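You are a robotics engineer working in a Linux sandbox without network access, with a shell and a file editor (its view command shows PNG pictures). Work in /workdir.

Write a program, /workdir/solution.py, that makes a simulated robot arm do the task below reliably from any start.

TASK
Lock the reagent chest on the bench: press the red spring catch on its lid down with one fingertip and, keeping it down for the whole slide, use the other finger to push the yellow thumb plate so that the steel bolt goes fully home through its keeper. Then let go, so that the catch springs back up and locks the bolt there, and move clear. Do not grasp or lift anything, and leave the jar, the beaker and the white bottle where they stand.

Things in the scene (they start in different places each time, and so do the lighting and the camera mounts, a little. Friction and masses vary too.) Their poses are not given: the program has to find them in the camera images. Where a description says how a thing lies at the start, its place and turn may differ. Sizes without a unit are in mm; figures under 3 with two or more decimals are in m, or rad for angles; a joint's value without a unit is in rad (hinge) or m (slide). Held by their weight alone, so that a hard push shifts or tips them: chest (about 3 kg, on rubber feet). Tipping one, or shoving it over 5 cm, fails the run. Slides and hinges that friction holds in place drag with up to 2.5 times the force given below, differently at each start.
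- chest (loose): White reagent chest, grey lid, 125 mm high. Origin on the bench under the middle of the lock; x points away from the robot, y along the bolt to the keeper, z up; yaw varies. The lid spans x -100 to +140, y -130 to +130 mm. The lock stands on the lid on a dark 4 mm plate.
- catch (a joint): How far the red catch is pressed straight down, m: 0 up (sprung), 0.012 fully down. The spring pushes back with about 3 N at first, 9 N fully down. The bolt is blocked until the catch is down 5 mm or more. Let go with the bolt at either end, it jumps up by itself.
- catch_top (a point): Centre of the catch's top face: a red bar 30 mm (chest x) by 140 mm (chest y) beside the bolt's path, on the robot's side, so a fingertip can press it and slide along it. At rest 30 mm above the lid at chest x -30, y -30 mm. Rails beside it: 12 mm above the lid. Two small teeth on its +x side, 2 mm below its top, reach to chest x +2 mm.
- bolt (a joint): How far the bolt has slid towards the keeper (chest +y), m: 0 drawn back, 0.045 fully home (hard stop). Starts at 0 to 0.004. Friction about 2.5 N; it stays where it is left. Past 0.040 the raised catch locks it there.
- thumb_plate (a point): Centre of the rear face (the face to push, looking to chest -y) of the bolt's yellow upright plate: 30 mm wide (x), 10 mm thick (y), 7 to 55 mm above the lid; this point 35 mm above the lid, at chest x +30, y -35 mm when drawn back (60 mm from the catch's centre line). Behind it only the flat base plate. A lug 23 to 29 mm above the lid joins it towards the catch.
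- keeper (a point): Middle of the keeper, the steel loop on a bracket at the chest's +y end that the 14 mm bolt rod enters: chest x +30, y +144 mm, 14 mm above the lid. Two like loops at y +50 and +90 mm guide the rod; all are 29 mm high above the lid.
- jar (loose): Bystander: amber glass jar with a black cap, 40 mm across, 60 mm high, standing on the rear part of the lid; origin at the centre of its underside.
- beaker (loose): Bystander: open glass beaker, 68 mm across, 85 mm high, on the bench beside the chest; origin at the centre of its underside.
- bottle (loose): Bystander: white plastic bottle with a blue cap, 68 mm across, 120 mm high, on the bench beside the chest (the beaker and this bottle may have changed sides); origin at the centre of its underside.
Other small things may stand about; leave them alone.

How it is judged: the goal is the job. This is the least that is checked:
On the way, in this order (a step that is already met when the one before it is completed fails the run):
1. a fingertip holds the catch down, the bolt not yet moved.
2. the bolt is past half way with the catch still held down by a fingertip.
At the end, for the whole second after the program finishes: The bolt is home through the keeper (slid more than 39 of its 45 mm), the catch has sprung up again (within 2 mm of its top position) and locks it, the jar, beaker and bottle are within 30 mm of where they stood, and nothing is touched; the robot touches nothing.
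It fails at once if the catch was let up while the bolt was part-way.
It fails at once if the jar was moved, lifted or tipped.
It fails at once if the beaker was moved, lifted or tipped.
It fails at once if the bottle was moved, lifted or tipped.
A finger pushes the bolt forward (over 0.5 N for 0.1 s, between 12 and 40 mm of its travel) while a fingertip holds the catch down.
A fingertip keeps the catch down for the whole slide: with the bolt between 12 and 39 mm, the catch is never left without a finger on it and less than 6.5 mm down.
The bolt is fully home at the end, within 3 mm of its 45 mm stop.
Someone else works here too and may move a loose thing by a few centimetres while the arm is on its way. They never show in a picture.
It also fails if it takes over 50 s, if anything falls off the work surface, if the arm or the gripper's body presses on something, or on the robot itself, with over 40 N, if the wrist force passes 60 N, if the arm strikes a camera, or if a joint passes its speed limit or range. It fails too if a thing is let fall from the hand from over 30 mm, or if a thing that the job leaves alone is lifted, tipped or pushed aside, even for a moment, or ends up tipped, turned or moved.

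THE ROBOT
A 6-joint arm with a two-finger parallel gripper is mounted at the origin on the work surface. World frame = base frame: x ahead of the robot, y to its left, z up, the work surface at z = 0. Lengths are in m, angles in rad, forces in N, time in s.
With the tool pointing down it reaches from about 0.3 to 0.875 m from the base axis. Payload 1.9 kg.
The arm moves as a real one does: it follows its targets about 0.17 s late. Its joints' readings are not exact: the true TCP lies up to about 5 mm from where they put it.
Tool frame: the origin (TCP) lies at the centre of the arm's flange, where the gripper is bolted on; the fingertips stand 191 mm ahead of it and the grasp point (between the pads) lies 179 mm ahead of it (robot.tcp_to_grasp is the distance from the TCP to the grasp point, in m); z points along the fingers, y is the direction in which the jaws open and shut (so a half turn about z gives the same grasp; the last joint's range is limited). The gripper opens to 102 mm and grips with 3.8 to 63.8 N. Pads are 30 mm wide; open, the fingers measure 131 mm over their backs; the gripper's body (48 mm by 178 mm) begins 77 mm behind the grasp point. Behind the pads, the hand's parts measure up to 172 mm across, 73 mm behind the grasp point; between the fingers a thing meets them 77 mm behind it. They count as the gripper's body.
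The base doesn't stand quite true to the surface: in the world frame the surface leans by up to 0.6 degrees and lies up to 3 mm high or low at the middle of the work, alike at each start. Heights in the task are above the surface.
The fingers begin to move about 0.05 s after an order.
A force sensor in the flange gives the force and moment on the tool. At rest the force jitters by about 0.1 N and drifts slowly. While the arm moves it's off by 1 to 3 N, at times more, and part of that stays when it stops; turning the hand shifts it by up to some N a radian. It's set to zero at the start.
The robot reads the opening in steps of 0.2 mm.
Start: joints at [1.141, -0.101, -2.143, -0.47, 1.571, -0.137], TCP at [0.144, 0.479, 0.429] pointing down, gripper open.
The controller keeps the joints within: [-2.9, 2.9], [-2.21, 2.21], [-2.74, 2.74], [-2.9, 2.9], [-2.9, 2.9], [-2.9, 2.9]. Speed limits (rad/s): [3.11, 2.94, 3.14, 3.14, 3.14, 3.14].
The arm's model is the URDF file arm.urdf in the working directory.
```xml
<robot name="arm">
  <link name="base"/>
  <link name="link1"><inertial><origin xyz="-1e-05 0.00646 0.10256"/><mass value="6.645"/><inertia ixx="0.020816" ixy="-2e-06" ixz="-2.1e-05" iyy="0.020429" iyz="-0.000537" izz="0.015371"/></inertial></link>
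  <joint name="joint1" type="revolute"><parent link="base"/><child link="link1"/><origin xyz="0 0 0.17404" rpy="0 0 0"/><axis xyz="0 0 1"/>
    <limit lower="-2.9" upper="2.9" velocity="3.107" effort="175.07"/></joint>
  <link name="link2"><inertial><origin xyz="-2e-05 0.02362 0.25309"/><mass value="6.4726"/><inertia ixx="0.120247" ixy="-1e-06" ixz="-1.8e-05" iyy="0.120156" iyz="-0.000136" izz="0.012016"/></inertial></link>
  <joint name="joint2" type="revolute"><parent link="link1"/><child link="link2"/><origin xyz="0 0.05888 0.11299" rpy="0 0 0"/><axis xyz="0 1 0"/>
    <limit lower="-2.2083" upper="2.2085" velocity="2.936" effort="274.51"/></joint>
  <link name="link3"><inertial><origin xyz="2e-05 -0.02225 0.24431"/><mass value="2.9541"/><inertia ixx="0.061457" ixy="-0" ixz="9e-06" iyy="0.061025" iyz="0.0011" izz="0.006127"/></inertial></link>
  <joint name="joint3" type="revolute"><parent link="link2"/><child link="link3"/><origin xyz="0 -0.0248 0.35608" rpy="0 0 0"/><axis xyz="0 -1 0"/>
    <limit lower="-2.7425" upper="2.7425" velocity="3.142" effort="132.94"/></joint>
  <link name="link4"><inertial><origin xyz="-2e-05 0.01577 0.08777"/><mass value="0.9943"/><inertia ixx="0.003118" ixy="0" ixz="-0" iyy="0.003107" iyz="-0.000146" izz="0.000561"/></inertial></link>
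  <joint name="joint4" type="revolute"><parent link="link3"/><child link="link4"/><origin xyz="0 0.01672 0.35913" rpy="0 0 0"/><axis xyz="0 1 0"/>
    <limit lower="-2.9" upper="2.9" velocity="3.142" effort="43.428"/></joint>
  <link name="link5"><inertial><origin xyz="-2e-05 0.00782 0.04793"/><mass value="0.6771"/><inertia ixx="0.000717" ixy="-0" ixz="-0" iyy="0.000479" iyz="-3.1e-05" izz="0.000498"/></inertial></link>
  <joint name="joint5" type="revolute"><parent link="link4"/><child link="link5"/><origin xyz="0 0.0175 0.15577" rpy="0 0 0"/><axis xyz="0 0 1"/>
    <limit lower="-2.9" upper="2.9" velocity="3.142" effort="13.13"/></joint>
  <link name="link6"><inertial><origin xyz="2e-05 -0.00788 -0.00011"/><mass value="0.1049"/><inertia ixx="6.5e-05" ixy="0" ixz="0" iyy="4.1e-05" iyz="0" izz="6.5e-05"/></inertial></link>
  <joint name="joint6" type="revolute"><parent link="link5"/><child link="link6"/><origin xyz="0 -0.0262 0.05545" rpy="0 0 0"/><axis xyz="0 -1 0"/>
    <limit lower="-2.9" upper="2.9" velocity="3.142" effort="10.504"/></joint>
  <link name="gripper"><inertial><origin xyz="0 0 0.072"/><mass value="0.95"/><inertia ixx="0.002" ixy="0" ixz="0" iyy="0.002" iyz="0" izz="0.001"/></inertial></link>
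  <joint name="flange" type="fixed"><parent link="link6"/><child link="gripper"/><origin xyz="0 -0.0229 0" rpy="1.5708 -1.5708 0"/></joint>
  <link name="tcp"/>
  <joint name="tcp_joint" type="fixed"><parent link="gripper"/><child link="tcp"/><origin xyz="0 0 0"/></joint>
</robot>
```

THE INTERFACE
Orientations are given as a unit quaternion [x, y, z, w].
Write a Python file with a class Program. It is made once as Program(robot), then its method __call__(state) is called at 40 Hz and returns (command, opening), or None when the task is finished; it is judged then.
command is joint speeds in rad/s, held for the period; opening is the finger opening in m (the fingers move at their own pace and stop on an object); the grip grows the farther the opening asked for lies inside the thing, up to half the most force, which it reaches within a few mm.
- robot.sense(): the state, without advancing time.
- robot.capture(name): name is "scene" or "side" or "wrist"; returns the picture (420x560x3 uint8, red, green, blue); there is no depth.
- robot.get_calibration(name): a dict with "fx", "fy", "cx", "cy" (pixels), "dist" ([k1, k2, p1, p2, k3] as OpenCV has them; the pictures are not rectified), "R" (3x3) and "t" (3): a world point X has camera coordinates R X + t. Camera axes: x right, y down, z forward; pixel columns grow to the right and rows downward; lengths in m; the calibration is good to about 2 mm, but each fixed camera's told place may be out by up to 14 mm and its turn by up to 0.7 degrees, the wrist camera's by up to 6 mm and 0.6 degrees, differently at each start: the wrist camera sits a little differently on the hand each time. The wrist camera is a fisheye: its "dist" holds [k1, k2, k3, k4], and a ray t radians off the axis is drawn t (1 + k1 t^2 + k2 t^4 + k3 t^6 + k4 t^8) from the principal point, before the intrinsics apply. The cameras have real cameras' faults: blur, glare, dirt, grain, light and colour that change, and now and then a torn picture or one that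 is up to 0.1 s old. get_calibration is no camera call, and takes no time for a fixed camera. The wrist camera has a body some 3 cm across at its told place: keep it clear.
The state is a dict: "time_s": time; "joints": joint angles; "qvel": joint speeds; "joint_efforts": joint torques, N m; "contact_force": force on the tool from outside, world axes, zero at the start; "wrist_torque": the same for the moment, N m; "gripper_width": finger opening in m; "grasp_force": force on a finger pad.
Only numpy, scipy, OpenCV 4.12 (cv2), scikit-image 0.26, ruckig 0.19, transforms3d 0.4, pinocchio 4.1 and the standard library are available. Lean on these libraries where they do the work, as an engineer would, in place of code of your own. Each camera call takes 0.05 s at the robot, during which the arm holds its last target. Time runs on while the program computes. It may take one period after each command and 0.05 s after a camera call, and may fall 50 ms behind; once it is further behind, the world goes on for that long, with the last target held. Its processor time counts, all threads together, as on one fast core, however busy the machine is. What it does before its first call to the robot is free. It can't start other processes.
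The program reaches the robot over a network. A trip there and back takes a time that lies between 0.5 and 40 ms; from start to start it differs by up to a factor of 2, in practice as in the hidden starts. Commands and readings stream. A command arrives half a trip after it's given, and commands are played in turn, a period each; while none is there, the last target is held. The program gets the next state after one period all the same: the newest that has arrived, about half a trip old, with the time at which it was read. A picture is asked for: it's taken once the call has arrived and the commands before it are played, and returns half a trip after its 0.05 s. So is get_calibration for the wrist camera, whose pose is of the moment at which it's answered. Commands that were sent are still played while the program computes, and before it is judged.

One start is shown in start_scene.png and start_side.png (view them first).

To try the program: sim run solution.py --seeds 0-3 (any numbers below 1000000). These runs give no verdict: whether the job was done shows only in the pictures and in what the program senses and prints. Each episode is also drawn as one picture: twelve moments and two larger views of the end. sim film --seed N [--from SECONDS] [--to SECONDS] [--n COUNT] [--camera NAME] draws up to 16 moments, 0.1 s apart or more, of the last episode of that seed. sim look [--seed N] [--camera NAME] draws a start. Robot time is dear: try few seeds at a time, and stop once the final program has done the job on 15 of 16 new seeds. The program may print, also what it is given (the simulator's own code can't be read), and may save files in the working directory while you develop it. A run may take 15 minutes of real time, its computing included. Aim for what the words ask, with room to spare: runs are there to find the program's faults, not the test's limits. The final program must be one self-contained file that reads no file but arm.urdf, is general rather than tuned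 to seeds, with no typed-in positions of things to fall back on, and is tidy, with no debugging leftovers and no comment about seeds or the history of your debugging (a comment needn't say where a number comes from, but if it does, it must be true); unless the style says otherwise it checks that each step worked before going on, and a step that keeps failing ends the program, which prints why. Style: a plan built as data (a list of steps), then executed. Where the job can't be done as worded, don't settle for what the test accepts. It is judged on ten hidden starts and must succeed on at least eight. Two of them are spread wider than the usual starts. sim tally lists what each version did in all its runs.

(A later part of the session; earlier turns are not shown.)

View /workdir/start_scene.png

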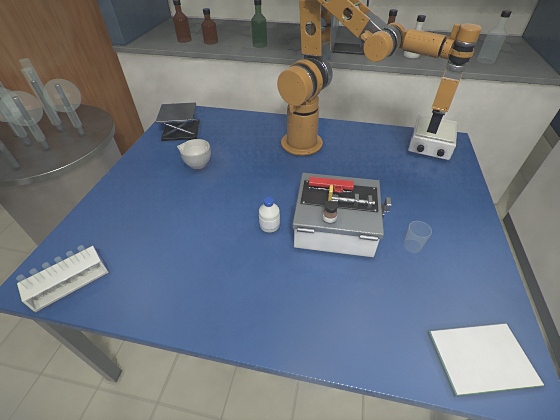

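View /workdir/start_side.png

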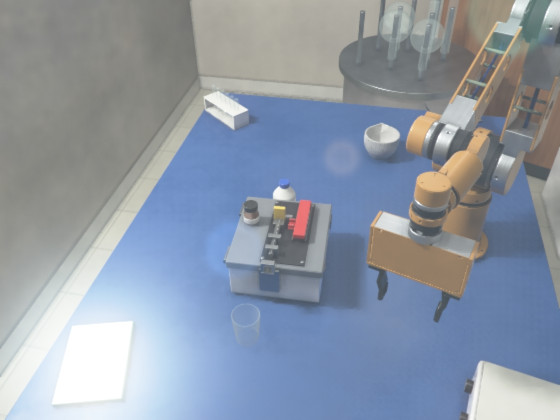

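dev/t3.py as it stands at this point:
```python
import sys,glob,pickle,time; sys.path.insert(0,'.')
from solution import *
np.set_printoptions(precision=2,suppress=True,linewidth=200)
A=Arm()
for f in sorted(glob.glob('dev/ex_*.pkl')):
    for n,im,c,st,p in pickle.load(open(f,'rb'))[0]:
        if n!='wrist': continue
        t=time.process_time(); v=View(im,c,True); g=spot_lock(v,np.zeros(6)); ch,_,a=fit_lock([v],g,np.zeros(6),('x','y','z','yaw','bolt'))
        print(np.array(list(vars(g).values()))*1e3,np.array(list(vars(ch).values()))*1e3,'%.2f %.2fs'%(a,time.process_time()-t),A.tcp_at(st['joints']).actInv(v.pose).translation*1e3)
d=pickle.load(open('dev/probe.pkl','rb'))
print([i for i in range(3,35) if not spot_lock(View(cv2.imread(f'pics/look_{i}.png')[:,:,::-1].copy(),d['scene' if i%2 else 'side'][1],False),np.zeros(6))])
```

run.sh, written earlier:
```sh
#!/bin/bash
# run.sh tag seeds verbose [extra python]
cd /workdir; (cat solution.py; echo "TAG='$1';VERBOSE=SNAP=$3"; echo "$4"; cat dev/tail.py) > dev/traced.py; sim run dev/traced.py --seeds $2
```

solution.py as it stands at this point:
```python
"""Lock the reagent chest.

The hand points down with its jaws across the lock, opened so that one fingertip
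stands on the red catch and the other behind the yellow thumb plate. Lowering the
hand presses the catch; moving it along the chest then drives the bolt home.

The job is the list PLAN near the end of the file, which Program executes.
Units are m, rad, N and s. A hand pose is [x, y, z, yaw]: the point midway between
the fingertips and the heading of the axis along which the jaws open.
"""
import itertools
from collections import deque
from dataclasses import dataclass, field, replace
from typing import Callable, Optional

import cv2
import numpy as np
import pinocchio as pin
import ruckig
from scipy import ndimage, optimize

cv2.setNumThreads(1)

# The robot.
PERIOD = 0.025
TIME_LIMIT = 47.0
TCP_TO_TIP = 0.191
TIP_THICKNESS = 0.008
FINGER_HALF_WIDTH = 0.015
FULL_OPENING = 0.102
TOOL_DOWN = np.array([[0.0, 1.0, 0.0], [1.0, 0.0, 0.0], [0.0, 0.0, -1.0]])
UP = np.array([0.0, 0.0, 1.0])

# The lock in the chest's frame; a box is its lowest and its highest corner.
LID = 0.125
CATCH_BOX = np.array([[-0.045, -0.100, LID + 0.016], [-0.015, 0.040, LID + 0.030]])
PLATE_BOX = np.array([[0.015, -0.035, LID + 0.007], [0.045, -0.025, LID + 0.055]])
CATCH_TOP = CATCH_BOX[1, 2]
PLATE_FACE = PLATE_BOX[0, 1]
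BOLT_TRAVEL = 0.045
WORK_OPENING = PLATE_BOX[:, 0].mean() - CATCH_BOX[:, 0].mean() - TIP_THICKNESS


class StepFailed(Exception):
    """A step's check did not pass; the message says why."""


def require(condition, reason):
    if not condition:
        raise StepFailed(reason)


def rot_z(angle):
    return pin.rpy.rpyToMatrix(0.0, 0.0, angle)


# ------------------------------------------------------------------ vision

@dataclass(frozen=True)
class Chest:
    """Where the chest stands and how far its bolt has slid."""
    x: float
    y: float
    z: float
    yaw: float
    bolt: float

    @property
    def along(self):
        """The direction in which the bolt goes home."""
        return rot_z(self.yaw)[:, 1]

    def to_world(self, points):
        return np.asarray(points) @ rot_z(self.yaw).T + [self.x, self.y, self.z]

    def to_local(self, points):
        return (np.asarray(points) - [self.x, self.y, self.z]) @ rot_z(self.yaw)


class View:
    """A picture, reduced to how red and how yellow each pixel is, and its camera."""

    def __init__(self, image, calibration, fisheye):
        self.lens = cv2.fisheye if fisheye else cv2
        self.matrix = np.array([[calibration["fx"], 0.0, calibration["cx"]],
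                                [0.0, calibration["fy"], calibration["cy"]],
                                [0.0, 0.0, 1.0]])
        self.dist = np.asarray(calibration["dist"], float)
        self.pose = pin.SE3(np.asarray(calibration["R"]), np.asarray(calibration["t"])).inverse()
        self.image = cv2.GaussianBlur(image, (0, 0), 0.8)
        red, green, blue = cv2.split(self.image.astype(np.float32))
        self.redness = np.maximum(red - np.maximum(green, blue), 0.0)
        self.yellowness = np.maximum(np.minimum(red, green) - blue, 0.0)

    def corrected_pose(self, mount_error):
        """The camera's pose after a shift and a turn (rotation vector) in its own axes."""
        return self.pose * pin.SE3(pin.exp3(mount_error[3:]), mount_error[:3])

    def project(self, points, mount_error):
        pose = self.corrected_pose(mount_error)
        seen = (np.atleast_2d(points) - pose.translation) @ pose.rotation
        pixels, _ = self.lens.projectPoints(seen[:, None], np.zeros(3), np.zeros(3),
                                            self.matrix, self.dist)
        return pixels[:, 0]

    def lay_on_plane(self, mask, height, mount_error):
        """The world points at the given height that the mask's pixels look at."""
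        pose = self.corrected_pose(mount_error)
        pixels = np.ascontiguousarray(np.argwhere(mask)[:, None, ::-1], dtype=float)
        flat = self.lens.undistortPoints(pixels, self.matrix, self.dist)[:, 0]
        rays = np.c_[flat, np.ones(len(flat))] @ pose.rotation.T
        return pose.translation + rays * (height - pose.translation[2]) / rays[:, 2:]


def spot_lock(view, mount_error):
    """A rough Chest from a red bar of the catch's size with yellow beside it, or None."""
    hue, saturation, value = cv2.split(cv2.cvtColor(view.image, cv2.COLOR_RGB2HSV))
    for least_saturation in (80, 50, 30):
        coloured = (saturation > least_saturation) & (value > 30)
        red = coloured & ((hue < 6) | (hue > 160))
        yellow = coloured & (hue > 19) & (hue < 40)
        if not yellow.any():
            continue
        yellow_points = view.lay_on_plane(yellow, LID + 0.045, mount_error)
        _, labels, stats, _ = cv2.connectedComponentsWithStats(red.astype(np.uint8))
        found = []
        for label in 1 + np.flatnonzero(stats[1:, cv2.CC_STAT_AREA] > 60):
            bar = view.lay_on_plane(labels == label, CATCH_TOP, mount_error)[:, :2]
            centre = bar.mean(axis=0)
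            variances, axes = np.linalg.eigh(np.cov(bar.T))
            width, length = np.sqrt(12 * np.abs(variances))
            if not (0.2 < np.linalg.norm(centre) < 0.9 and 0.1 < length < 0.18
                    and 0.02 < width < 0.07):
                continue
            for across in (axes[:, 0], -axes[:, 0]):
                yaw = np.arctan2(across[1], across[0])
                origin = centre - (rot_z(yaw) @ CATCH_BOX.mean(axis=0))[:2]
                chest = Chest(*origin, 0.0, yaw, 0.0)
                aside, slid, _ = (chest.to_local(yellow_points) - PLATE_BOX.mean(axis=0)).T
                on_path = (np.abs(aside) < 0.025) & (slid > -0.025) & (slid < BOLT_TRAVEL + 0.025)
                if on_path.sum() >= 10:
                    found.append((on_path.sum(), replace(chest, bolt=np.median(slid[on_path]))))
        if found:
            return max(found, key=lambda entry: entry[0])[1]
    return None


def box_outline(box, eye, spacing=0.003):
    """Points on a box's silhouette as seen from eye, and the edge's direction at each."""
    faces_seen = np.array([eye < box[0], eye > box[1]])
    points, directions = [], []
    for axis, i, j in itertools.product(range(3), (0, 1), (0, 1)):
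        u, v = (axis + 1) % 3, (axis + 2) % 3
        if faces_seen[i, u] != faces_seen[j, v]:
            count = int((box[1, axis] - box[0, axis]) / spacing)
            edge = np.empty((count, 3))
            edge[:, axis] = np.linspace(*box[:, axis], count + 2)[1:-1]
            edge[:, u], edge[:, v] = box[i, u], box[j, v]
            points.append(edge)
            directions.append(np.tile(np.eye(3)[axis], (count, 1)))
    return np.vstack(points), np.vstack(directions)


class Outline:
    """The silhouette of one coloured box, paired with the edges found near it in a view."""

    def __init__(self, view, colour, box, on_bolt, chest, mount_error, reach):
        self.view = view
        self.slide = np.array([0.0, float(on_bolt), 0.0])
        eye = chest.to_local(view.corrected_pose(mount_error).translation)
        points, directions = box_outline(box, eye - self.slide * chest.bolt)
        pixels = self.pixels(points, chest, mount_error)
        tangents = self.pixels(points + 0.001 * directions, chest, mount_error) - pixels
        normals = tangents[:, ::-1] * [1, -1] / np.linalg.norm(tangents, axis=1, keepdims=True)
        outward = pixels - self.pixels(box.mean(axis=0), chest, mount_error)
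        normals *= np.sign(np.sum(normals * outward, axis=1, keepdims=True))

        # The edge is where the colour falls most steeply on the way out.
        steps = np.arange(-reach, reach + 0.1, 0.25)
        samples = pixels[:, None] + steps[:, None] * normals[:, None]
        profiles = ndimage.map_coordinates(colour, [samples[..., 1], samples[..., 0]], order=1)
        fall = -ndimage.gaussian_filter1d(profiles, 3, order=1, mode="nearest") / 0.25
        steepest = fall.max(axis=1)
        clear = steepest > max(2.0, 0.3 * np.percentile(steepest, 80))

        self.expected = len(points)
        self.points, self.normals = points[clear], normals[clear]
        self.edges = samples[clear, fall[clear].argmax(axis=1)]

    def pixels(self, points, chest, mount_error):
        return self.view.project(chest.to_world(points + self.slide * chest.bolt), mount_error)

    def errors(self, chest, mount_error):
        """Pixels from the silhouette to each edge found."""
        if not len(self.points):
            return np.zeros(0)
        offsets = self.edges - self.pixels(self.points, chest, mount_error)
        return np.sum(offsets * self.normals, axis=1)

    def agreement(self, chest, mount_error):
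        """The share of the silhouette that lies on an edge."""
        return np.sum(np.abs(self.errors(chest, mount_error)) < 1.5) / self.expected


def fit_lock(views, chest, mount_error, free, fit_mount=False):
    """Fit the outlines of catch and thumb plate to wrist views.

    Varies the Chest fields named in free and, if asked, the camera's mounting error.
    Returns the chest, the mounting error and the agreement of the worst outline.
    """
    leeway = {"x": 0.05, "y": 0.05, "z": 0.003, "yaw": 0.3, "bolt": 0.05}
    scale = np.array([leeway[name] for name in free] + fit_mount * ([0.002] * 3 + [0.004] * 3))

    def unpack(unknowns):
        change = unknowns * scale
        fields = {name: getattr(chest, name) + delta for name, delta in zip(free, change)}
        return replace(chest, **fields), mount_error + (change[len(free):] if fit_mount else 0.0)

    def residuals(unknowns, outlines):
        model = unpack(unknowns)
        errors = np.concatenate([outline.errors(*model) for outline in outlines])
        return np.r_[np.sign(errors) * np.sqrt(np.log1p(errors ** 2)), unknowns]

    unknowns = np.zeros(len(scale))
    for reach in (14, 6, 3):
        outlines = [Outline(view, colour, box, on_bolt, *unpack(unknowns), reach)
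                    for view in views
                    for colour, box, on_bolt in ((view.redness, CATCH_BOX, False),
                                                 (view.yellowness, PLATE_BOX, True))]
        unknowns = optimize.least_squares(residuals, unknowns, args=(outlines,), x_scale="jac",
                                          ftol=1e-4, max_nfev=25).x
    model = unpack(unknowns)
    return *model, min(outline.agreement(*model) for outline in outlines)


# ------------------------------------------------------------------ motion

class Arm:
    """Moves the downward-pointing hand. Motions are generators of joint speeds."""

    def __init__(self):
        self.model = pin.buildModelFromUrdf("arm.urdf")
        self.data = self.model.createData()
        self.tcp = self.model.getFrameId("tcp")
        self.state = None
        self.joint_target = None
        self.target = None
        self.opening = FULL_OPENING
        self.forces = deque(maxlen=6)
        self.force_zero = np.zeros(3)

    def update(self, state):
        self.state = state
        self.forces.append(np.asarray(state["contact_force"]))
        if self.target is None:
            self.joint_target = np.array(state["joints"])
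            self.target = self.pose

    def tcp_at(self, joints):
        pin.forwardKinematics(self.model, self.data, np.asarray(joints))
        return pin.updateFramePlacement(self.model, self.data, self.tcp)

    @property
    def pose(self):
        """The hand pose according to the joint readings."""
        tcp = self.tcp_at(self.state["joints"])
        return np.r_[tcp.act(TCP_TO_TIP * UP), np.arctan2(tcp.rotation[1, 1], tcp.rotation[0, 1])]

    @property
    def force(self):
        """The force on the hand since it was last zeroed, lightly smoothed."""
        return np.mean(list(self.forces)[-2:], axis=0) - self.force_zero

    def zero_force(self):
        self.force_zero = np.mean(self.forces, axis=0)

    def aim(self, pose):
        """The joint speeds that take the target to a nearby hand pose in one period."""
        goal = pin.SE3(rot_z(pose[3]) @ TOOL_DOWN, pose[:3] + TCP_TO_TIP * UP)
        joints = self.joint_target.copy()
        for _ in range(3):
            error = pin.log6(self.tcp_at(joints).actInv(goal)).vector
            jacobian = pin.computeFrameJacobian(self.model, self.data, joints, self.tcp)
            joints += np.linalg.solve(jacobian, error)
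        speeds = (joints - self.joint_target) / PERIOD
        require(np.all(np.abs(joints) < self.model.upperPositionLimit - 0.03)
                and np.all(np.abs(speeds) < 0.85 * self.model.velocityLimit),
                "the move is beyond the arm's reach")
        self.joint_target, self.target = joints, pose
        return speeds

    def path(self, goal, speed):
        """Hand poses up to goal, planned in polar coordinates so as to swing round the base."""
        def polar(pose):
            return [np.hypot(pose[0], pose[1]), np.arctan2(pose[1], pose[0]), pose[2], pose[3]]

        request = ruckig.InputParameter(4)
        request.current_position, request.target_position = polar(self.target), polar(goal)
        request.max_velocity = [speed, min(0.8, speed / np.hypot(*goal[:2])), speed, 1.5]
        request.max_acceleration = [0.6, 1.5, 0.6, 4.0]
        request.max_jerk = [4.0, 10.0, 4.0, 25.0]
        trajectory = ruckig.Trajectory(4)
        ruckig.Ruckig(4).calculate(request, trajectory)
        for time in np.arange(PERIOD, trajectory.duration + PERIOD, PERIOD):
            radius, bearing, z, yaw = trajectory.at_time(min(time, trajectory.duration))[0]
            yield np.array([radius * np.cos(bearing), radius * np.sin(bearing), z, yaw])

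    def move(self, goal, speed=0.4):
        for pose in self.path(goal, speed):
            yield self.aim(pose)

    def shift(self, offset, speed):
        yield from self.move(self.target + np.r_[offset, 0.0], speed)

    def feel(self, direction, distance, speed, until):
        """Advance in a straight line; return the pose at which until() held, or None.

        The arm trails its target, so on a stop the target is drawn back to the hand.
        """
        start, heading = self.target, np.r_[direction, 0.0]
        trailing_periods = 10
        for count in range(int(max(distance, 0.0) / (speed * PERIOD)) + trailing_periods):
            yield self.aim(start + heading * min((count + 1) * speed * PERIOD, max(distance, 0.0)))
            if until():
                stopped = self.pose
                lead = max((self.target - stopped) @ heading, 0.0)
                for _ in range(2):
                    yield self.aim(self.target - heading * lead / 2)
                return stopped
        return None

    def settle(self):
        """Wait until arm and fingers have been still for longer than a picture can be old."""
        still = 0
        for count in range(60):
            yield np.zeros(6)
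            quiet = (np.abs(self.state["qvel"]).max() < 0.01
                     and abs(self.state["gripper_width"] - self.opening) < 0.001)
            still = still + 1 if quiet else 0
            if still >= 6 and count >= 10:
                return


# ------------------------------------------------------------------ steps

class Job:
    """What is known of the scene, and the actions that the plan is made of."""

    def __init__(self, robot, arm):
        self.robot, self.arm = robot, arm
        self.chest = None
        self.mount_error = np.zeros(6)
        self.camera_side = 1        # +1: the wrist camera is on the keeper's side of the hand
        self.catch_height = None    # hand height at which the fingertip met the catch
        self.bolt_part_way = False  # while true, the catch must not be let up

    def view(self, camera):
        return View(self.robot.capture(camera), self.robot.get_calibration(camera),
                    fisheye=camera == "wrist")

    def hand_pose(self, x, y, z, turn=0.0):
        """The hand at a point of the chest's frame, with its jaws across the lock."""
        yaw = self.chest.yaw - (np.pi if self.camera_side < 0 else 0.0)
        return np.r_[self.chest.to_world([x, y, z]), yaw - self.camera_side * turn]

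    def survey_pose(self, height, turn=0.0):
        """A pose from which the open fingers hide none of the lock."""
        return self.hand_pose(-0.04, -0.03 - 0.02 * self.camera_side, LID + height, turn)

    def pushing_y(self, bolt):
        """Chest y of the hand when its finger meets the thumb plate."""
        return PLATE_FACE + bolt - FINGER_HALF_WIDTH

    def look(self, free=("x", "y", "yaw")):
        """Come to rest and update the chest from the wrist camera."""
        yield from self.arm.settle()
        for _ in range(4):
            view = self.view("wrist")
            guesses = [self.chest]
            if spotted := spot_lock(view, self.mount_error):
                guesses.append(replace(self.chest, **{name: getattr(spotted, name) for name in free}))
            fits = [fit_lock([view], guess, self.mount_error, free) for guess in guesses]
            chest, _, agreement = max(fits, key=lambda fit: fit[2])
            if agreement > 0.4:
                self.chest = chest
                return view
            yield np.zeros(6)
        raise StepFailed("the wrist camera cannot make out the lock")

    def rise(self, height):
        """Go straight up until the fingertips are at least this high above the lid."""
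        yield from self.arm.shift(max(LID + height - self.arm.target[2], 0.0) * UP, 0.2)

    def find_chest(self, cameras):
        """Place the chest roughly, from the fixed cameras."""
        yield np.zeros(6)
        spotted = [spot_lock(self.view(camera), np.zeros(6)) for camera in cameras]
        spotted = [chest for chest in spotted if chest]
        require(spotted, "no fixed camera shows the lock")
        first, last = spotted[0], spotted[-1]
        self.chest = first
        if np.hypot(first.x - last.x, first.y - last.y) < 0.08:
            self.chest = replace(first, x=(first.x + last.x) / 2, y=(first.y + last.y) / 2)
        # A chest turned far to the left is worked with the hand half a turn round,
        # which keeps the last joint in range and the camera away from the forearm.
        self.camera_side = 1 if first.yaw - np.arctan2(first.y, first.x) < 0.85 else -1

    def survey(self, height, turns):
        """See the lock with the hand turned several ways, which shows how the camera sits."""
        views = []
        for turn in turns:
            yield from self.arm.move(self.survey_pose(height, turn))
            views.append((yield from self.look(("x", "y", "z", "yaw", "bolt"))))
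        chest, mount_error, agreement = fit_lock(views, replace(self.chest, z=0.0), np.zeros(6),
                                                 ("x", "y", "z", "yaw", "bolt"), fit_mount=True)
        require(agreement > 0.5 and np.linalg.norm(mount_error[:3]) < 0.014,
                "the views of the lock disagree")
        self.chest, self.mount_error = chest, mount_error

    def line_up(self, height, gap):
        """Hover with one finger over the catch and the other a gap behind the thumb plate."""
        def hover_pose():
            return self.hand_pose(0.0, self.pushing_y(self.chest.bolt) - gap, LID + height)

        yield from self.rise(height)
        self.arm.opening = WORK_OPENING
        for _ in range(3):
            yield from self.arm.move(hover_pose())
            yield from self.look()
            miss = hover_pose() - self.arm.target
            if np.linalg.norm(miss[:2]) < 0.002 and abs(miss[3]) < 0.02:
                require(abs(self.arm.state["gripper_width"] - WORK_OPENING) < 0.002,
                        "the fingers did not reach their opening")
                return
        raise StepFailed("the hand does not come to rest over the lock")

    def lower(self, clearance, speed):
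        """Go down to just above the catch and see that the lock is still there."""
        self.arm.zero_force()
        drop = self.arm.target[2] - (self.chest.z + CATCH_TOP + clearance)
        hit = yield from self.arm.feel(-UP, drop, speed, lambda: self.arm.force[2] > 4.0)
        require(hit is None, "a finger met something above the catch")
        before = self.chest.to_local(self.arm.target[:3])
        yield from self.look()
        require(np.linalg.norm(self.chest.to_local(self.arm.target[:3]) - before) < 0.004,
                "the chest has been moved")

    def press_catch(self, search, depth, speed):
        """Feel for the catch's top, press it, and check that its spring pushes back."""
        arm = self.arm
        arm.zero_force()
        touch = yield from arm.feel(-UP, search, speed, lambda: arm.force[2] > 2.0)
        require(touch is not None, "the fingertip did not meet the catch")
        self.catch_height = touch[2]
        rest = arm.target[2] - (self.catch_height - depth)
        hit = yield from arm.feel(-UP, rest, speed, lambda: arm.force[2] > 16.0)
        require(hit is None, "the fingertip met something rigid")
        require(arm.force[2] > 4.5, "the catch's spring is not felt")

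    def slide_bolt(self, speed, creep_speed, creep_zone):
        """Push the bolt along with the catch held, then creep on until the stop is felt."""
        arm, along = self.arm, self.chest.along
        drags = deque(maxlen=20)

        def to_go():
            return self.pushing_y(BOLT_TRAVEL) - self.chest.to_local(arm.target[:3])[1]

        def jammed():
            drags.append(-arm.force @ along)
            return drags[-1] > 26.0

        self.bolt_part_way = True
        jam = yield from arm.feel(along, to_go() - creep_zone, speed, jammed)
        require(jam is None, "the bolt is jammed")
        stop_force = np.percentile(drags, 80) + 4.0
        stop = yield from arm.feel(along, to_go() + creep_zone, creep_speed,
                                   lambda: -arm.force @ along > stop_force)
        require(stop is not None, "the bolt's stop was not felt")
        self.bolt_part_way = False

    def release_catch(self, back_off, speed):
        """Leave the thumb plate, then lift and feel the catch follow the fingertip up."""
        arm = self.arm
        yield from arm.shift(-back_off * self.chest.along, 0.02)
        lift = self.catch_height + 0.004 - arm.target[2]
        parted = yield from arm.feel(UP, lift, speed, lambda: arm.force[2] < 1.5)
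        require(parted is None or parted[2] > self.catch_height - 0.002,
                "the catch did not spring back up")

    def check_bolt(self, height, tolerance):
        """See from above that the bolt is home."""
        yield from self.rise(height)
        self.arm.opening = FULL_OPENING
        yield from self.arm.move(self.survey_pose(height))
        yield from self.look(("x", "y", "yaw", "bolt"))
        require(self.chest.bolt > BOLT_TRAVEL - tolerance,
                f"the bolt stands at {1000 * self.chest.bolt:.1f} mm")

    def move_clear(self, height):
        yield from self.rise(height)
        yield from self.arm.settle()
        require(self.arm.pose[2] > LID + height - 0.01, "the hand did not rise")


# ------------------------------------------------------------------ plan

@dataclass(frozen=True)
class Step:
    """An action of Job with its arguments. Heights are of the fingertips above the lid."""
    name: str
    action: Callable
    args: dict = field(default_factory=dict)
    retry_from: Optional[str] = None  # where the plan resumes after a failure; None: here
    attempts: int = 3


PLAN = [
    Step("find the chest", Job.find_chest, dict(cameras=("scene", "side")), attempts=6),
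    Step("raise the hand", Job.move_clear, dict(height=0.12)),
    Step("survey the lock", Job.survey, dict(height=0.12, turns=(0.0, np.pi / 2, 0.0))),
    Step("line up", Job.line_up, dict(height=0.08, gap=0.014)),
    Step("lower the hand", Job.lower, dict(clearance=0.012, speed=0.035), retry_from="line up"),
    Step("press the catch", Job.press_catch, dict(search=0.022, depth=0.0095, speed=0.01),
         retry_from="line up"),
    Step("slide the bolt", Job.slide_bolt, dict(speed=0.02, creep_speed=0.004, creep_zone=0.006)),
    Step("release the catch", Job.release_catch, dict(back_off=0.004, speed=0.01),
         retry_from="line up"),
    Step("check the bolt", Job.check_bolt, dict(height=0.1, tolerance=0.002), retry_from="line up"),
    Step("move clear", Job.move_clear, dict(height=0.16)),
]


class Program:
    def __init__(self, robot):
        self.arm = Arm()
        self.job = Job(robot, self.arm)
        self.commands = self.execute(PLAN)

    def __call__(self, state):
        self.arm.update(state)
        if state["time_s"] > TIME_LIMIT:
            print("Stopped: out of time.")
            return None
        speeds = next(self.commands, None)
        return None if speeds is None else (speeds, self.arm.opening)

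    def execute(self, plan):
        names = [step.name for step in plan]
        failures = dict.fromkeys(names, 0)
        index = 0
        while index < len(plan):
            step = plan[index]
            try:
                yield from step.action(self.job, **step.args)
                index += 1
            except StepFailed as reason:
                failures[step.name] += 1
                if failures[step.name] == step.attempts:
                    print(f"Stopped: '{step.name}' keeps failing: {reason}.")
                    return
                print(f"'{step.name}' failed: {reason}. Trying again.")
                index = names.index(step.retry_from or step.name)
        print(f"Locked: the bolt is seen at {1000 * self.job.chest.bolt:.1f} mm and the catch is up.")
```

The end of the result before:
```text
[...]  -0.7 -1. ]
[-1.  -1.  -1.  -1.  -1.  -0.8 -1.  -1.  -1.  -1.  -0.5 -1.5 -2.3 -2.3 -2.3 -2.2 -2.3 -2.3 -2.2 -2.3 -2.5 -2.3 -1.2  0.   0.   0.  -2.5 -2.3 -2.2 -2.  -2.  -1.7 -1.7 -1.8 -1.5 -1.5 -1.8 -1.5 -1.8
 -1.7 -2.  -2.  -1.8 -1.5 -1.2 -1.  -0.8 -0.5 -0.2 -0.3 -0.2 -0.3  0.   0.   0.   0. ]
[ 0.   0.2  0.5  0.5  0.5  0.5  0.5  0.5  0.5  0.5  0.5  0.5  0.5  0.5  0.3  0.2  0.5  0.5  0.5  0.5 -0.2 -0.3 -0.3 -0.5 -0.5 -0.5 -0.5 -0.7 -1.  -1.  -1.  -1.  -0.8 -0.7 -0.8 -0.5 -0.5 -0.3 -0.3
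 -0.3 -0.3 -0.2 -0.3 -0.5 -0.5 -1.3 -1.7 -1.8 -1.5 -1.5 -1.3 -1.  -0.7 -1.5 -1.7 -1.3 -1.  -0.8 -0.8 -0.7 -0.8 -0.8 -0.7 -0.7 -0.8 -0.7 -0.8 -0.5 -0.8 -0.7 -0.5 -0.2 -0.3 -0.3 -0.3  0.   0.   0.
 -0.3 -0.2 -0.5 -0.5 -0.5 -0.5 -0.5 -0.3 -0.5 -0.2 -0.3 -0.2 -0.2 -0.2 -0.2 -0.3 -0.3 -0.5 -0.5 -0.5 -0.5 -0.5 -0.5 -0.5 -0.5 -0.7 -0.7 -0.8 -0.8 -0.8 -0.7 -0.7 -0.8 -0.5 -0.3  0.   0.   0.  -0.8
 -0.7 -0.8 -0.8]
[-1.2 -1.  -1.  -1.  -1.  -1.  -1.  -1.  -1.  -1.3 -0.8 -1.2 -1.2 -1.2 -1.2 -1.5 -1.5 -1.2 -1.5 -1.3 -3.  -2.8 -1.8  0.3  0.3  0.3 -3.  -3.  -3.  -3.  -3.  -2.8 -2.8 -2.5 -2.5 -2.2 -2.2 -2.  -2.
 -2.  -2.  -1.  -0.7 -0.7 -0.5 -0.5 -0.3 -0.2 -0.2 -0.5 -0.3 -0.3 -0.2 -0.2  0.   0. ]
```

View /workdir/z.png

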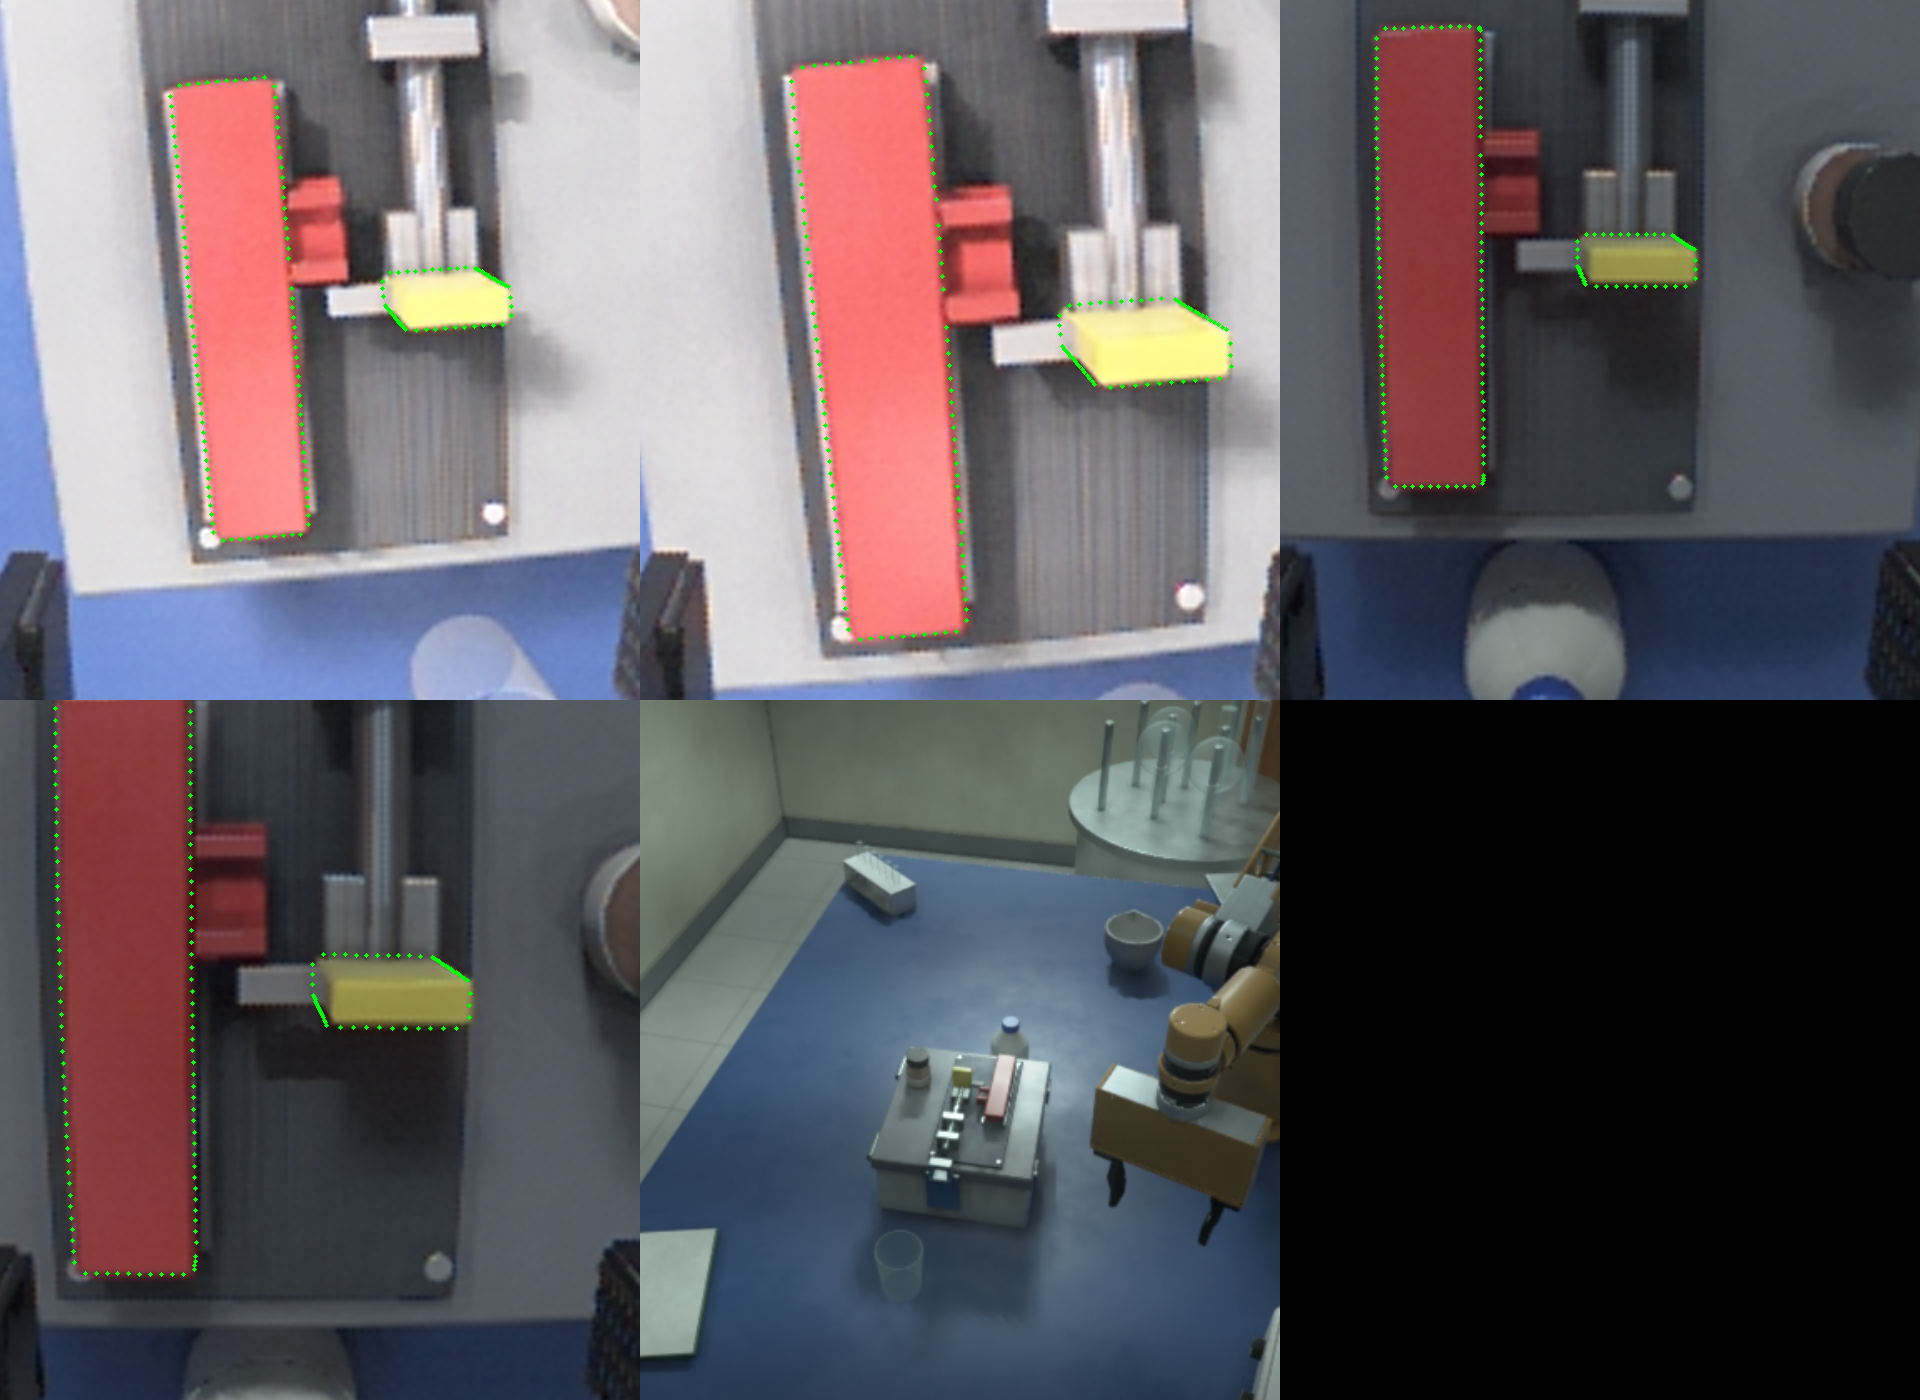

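```bash
cd /workdir; python3 - <<'E'
s=open('solution.py').read()
def rep(a,b):
    global s
    assert s.count(a)==1,a
    s=s.replace(a,b)
rep("for least_saturation in (80, 50, 30):","# Glare bleaches the catch, so the colour test is loosened until the lock shows.\n    for least_saturation, warmest_hue in ((80, 6), (50, 8), (25, 12)):")
rep("(hue < 6) | (hue > 160)","(hue < warmest_hue) | (hue > 160)")
rep('spacing=0.003):\n    """Points on a box\'s silhouette as seen from eye, and the edge\'s direction at each."""','spacing=0.002):\n    """Points on the level edges of a box\'s silhouette from eye, and their edges\' directions."""')
rep("itertools.product(range(3), (0, 1), (0, 1))","itertools.product((0, 1), repeat=3)")
rep("0.3 * np.percentile","0.2 * np.percentile")
rep("mount_error)) < 1.5)","mount_error)) < 2.0)")
rep("if agreement > 0.4:","if agreement > 0.3:")
rep("require(agreement > 0.5","require(agreement > 0.35")
open('solution.py','w').write(s)
E
python3 dev/t3.py | cut -c1-100; dev/run.sh a 0 True
```

```text
[ 490.06  -30.99    0.   -335.38   -2.1 ] [ 484.47  -33.49    0.06 -294.59    1.5 ] 0.99 0.05s [ 81.
[ 490.46  -30.44    0.   -335.07   -2.48] [ 484.75  -33.35   -0.19 -294.54    1.46] 0.99 0.05s [ 81.
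[ 490.34  -30.69    0.   -336.76   -2.15] [ 484.76  -33.37   -0.1  -295.21    1.61] 0.99 0.04s [ 81.
[ 490.98  -29.79    0.   -337.15   -2.17] [ 485.15  -33.32   -0.65 -292.43    1.68] 0.95 0.03s [ 81.
[ 491.04  -29.57    0.   -335.14   -2.58] [ 485.18  -33.4    -0.69 -294.68    1.81] 0.95 0.03s [ 81.
[ 491.24  -29.47    0.   -335.28   -2.68] [ 485.31  -33.33   -1.29 -293.1     1.72] 0.95 0.03s [ 81.
[ 491.95  -28.14    0.   -352.75   -3.58] [ 485.31  -33.36   -1.15 -295.27    1.86] 0.91 0.03s [ 81.
[515.42 127.69   0.   827.13  -0.9 ] [514.62 122.36  -1.98 861.14   1.65] 1.00 0.05s [ 81.84 -17.16 
[515.64 127.79   0.   825.55  -0.34] [514.64 122.42  -2.45 865.26   1.84] 1.00 0.04s [ 81.82 -17.16 
[515.58 127.94   0.   825.18  -0.43] [514.64 122.44  -2.35 865.04   1.79] 1.00 0.04s [ 81.82 -17.16 
[514.87 128.76   0.   824.92  -1.26] [513.47 122.78  -7.36 862.26   0.1 ] 0.90 0.05s [ 81.81 -17.16 
[514.7  128.9    0.   825.67  -1.62] [514.61 122.6   -2.63 862.05   1.9 ] 0.95 0.04s [ 81.82 -17.16 
[514.36 129.45   0.   821.07  -1.83] [513.71 122.89  -5.29 864.3    0.75] 0.90 0.05s [ 81.82 -17.16 
[514.83 128.92   0.   824.99  -1.17] [514.43 122.71  -2.78 863.88   1.85] 0.93 0.05s [ 81.82 -17.16 
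[24]
seed 0: ran (22.23 s, 0.18 s of it while the program computed)
  peaks (forces smoothed over 0.04 s; joint_speed as a share of its limit): {'wrist_N': 18.18, 'joint_speed': 0.48}
  printed:
    0.0 find the chest [-490.7  331.5  237.8] [ 0. -0.  0.]
    0.9 raise the hand [-490.7  331.9  245.6] [ 0.   0.3 -0.2]
       fit 1 [ 485.4  -33.9   -1.7 -296.9  -50.2]  0.05
       fit 1 [ 485.5  -34.    -1.9 -296.7    1.8]  0.88
       fit 1 [ 480.4  -29.8   -1.9 -299.4    2.2]  0.97
       fit 1 [ 480.5  -29.9   -1.7 -299.6    2.2]  0.97
       fit 1 [ 485.5  -33.6   -1.5 -300.9    1.9]  0.95
       fit 1 [ 485.5  -33.6   -1.3 -300.9    2. ]  0.95
       fit 3 [ 485.4  -29.3   -2.  -303.9    1.8] [-0.9 -0.8 -1.1 12.5 -3.4  3.1] 0.93
    7.9 survey the lock [-43.7 -52.2 245.8] [ 0.3  0.3 -0.2]
       fit 1 [ 485.4  -29.6   -2.  -302.7    1.8]  0.92
       fit 1 [ 485.4  -29.6   -2.  -302.7    1.8]  0.92
    9.2 line up [  0.2 -61.8 206.2] [-0.4 -0.  -0.1]
       fit 1 [ 485.6  -29.8   -2.  -301.3    1.8]  0.62
       fit 1 [ 491.   -12.4   -2.  -300.     1.8]  0.03
    10.9 lower the hand [  0.1 -61.9 167.7] [0.4 0.1 0.6]
    13.6 press the catch [  0.2 -61.9 146.5] [-3.6  0.6  6.6]
    19.7 slide the bolt [  1.   -2.9 146.6] [ -4.3 -11.7   6.5]
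    'slide the bolt' failed: the bolt's stop was not felt. Trying again.
    20.3 slide the bolt [  1.   -2.9 146.6] [ -4.3 -11.7   6.5]
    'slide the bolt' failed: the bolt's stop was not felt. Trying again.
    20.9 slide the bolt [  1.   -2.9 146.6] [ -4.2 -11.8   6.6]
    Stopped: 'slide the bolt' keeps failing: the bolt's stop was not felt.
    dev/log_a_75207.pkl
seed 0 drawn, picture: /workdir/pics/film_4_0.png
1 run
```

```bash
cd /workdir; cat > dev/plot.py <<'E'
import sys,pickle; sys.path.insert(0,'.')
from solution import *
def panel(x,ys,xr,yr,title):
    im=np.full((420,560,3),255,np.uint8); X=lambda v:(30+(v-xr[0])/(xr[1]-xr[0])*520); Y=lambda v:400-(v-yr[0])/(yr[1]-yr[0])*380
    for v in range(xr[0],xr[1]+1,5): cv2.line(im,(int(X(v)),20),(int(X(v)),400),(225,)*3); cv2.putText(im,str(v),(int(X(v))-12,415),0,.35,(0,0,0))
    for v in range(yr[0],yr[1]+1,2): cv2.line(im,(30,int(Y(v))),(550,int(Y(v))),(225,)*3); cv2.putText(im,str(v),(5,int(Y(v))+4),0,.35,(0,0,0))
    for y,c in zip(ys,((255,0,0),(0,0,255),(0,160,0))): cv2.polylines(im,[np.c_[X(x),Y(y)].astype(np.int32)],False,c)
    cv2.putText(im,title,(40,14),0,.45,(0,0,0)); return im
rows=[]
for f in sys.argv[1:]:
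    L,S,E=pickle.load(open(f,'rb'))
    t0=[e[2] for e in E if e[1]=='press the catch'][0]; i=[k for k,e in enumerate(E) if e[1]=='press the catch'][0]
    ch=Chest(*max([e for e in E[:i] if e[0]=='fit'][-2:],key=lambda e:e[4])[2])
    t1=([e[2] for e in E if e[1]=='check the bolt']+[99])[0]
    L=L[(L[:,0]>t0)&(L[:,0]<t1)]; P=ch.to_local(L[:,1:4])*1e3; F=L[:,9:12]@rot_z(ch.yaw)
    im=[s[1] for s in S if s[3]['time_s']<t1][-1]
    rows.append(np.hstack([panel(P[:,2],[F[:,2]],(140,170),(-2,16),'Fz vs z '+f),panel(P[:,1],[F[:,2],-F[:,1],F[:,0]],(-70,10),(-4,30),'Fz red, drag blue vs y'),cv2.resize(im[110:320,160:440],None,fx=2,fy=2,interpolation=cv2.INTER_CUBIC)]))
cv2.imwrite('z.png',np.vstack(rows)[:,:,::-1])
E
python3 dev/plot.py dev/log_a_75207.pkl
```

View /workdir/z.png

View /workdir/pics/film_4_0.png

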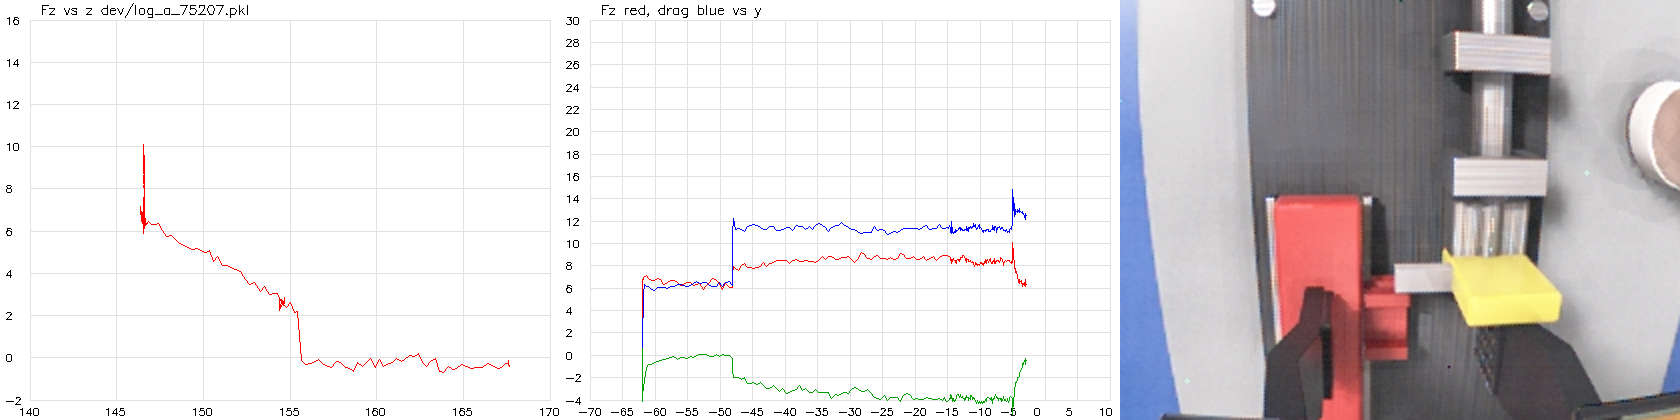

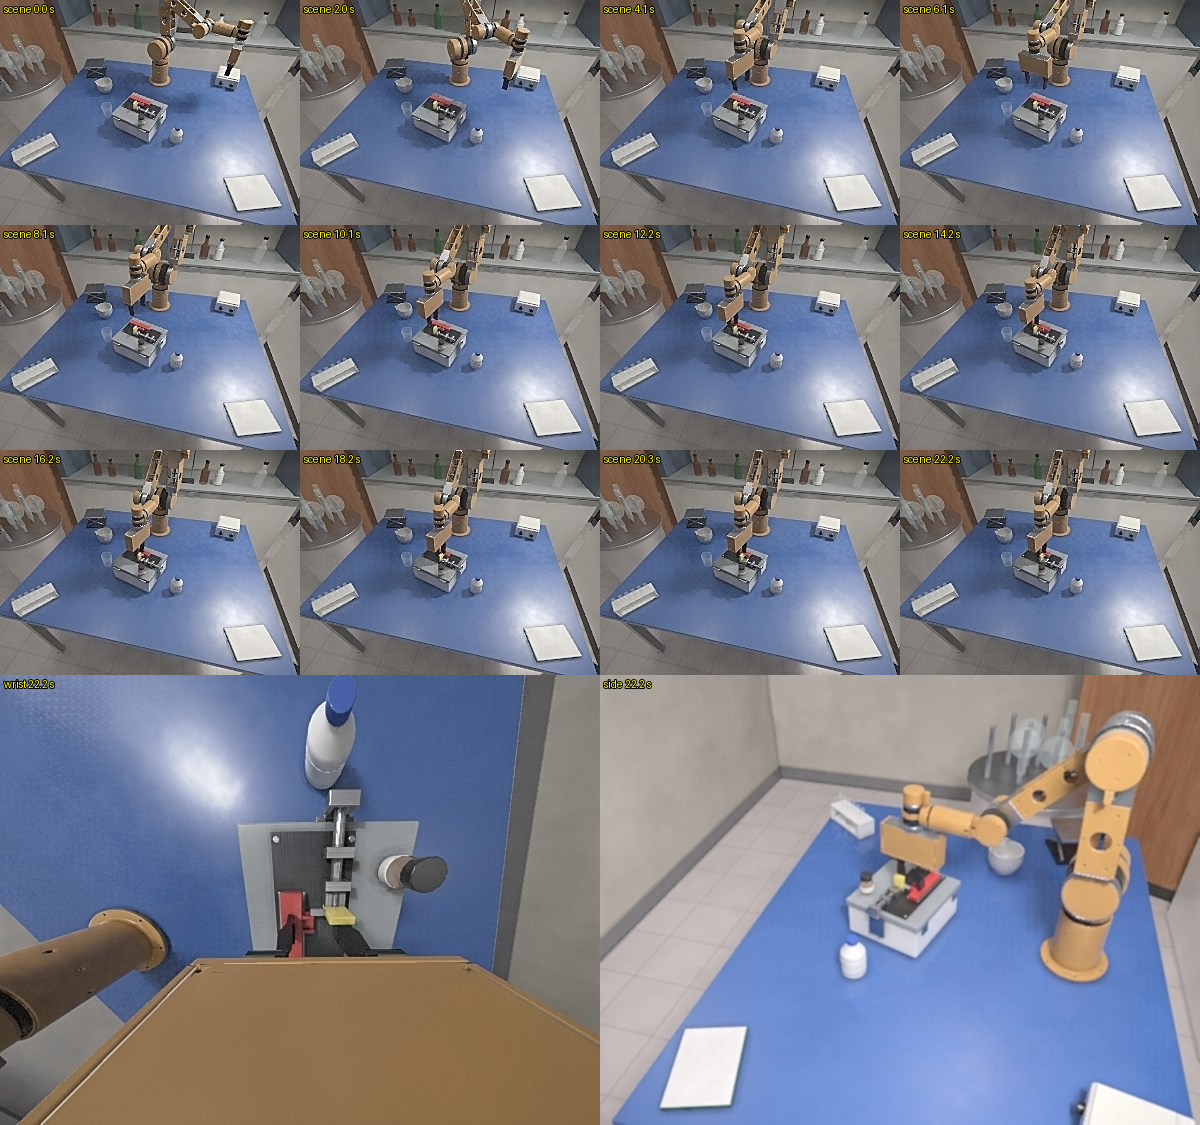

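```bash
cd /workdir; cat > dev/t5.py <<'E'
import sys,pickle; sys.path.insert(0,'.')
import solution
from solution import *
np.set_printoptions(precision=1,suppress=True,linewidth=200)
L,S,E=pickle.load(open('dev/log_a_75207.pkl','rb'))
e=[e for e in E if e[0]=='fit'][-2]; ch=Chest(*e[2]); me=e[3]
solution.CATCH_BOX[:,2]-=.009
for n,im,c,st in S[-4:]:
    r=fit_lock([View(im,c,True)],replace(ch,bolt=.045 if st['time_s']>15 else .002),me,('x','y','yaw','bolt'))
    print('%.1f'%st['time_s'],'chest shift',ch.to_local([r[0].x,r[0].y,r[0].z])*1e3,'yaw %.1f bolt %.1f'%((r[0].yaw-ch.yaw)*1e3,r[0].bolt*1e3),r[2])
for l in L[L[:,0]>13][::10]: print('%.2f'%l[0],ch.to_local(l[1:4])*1e3,ch.to_local(l[5:8])*1e3,'%.1f'%((l[4]-l[8])*1e3),l[9:12]@rot_z(ch.yaw),'%.1f'%(l[12]*1e3))
E
python3 dev/t5.py
```

```text
13.7 chest shift [0.3 0.2 0. ] yaw 0.8 bolt 1.2 0.625
19.8 chest shift [0.7 1.1 0. ] yaw -2.8 bolt 45.5 0.5411764705882353
20.4 chest shift [0.7 1.1 0. ] yaw -2.8 bolt 45.5 0.5411764705882353
20.9 chest shift [0.7 1.1 0. ] yaw -2.8 bolt 45.5 0.5411764705882353
13.01 [  0.1 -61.9 151.6] [ -0.5 -61.9 149. ] 0.0 [-1.8 -0.7  4.3] 52.1
13.26 [  0.2 -61.9 149.1] [ -0.5 -61.9 146.5] 0.0 [-2.7 -0.7  5.2] 52.1
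13.51 [  0.2 -61.9 146.8] [ -0.5 -61.9 145.8] 0.0 [-3.4 -0.5  6.4] 52.1
13.83 [  0.2 -61.9 146.5] [ -0.5 -58.4 145.8] -0.1 [-4.  -1.2  6.6] 52.1
14.08 [  0.3 -59.6 146.5] [ -0.5 -53.4 145.8] -1.9 [-0.6 -6.1  6.9] 51.9
14.33 [  0.4 -54.6 146.5] [ -0.5 -48.4 145.8] -1.8 [-0.1 -6.3  6.5] 51.9
14.58 [  0.4 -49.6 146.5] [ -0.5 -43.4 145.8] -1.8 [ 0.  -6.1  5.9] 51.9
14.83 [  0.5 -45.8 146.6] [ -0.5 -38.4 145.8] -3.2 [ -2.6 -11.5   7.8] 51.9
15.08 [  0.5 -40.8 146.6] [ -0.5 -33.4 145.8] -3.2 [ -3.2 -11.1   8.5] 51.9
15.33 [  0.6 -35.8 146.6] [ -0.5 -28.4 145.8] -3.2 [ -3.3 -11.3   8.3] 51.9
15.58 [  0.6 -30.8 146.6] [ -0.5 -23.4 145.8] -3.1 [ -3.3 -11.7   8.7] 51.9
15.83 [  0.6 -25.8 146.6] [ -0.5 -18.4 145.8] -3.1 [ -3.9 -11.2   8.9] 51.9
16.08 [  0.7 -20.7 146.6] [ -0.5 -13.4 145.8] -3.1 [ -3.6 -11.4   8.7] 51.9
16.33 [  0.7 -15.8 146.6] [ -0.5 -11.  145.8] -2.9 [ -4.  -11.3   9. ] 51.9
16.58 [  0.7 -14.4 146.6] [ -0.5 -10.4 145.8] -2.8 [ -3.6 -11.8   8.5] 51.9
16.83 [  0.7 -13.6 146.6] [ -0.5  -9.4 145.8] -3.0 [ -3.8 -11.1   8.2] 51.9
17.08 [  0.7 -12.6 146.6] [ -0.5  -8.4 145.8] -3.0 [ -3.7 -11.2   8.9] 51.9
17.33 [  0.8 -11.6 146.6] [ -0.5  -7.4 145.8] -3.0 [ -3.9 -11.3   8.4] 51.9
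17.58 [  0.8 -10.6 146.6] [ -0.5  -6.4 145.8] -3.0 [ -4.1 -11.5   8.3] 51.9
17.83 [  0.8  -9.6 146.6] [ -0.5  -5.4 145.8] -3.0 [ -4.3 -11.2   8.2] 51.9
18.08 [  0.8  -8.6 146.6] [ -0.5  -4.4 145.8] -3.0 [ -3.8 -11.1   8.3] 51.9
18.33 [  0.8  -7.6 146.6] [ -0.5  -3.4 145.8] -3.0 [ -3.5 -11.5   8.2] 51.9
18.58 [  0.8  -6.6 146.6] [ -0.5  -2.4 145.8] -3.0 [ -3.9 -11.4   8.7] 51.9
18.83 [  0.8  -5.6 146.6] [ -0.5  -1.4 145.8] -3.0 [ -4.2 -11.    8.4] 51.9
19.08 [  0.8  -5.  146.6] [ -0.5  -0.4 145.8] -3.5 [ -5.3 -14.4   9.7] 51.9
19.33 [  1.   -4.1 146.6] [ -0.5   0.6 145.8] -3.9 [ -2.  -12.9   6.6] 51.9
19.58 [  1.   -3.1 146.6] [ -0.5   1.  145.8] -4.1 [ -0.4 -12.4   6.3] 51.9
19.91 [  1.   -2.9 146.6] [ -0.5   1.  145.8] -4.2 [ -0.6 -12.5   6.4] 51.9
20.16 [  1.   -2.9 146.6] [ -0.5   1.  145.8] -4.2 [ -0.4 -12.3   6.4] 51.9
20.48 [  1.   -2.9 146.6] [ -0.5   1.  145.8] -4.2 [ -0.6 -12.4   6.4] 51.9
20.73 [  1.   -2.9 146.6] [ -0.5   1.  145.8] -4.2 [ -0.6 -12.3   6.5] 51.9
```

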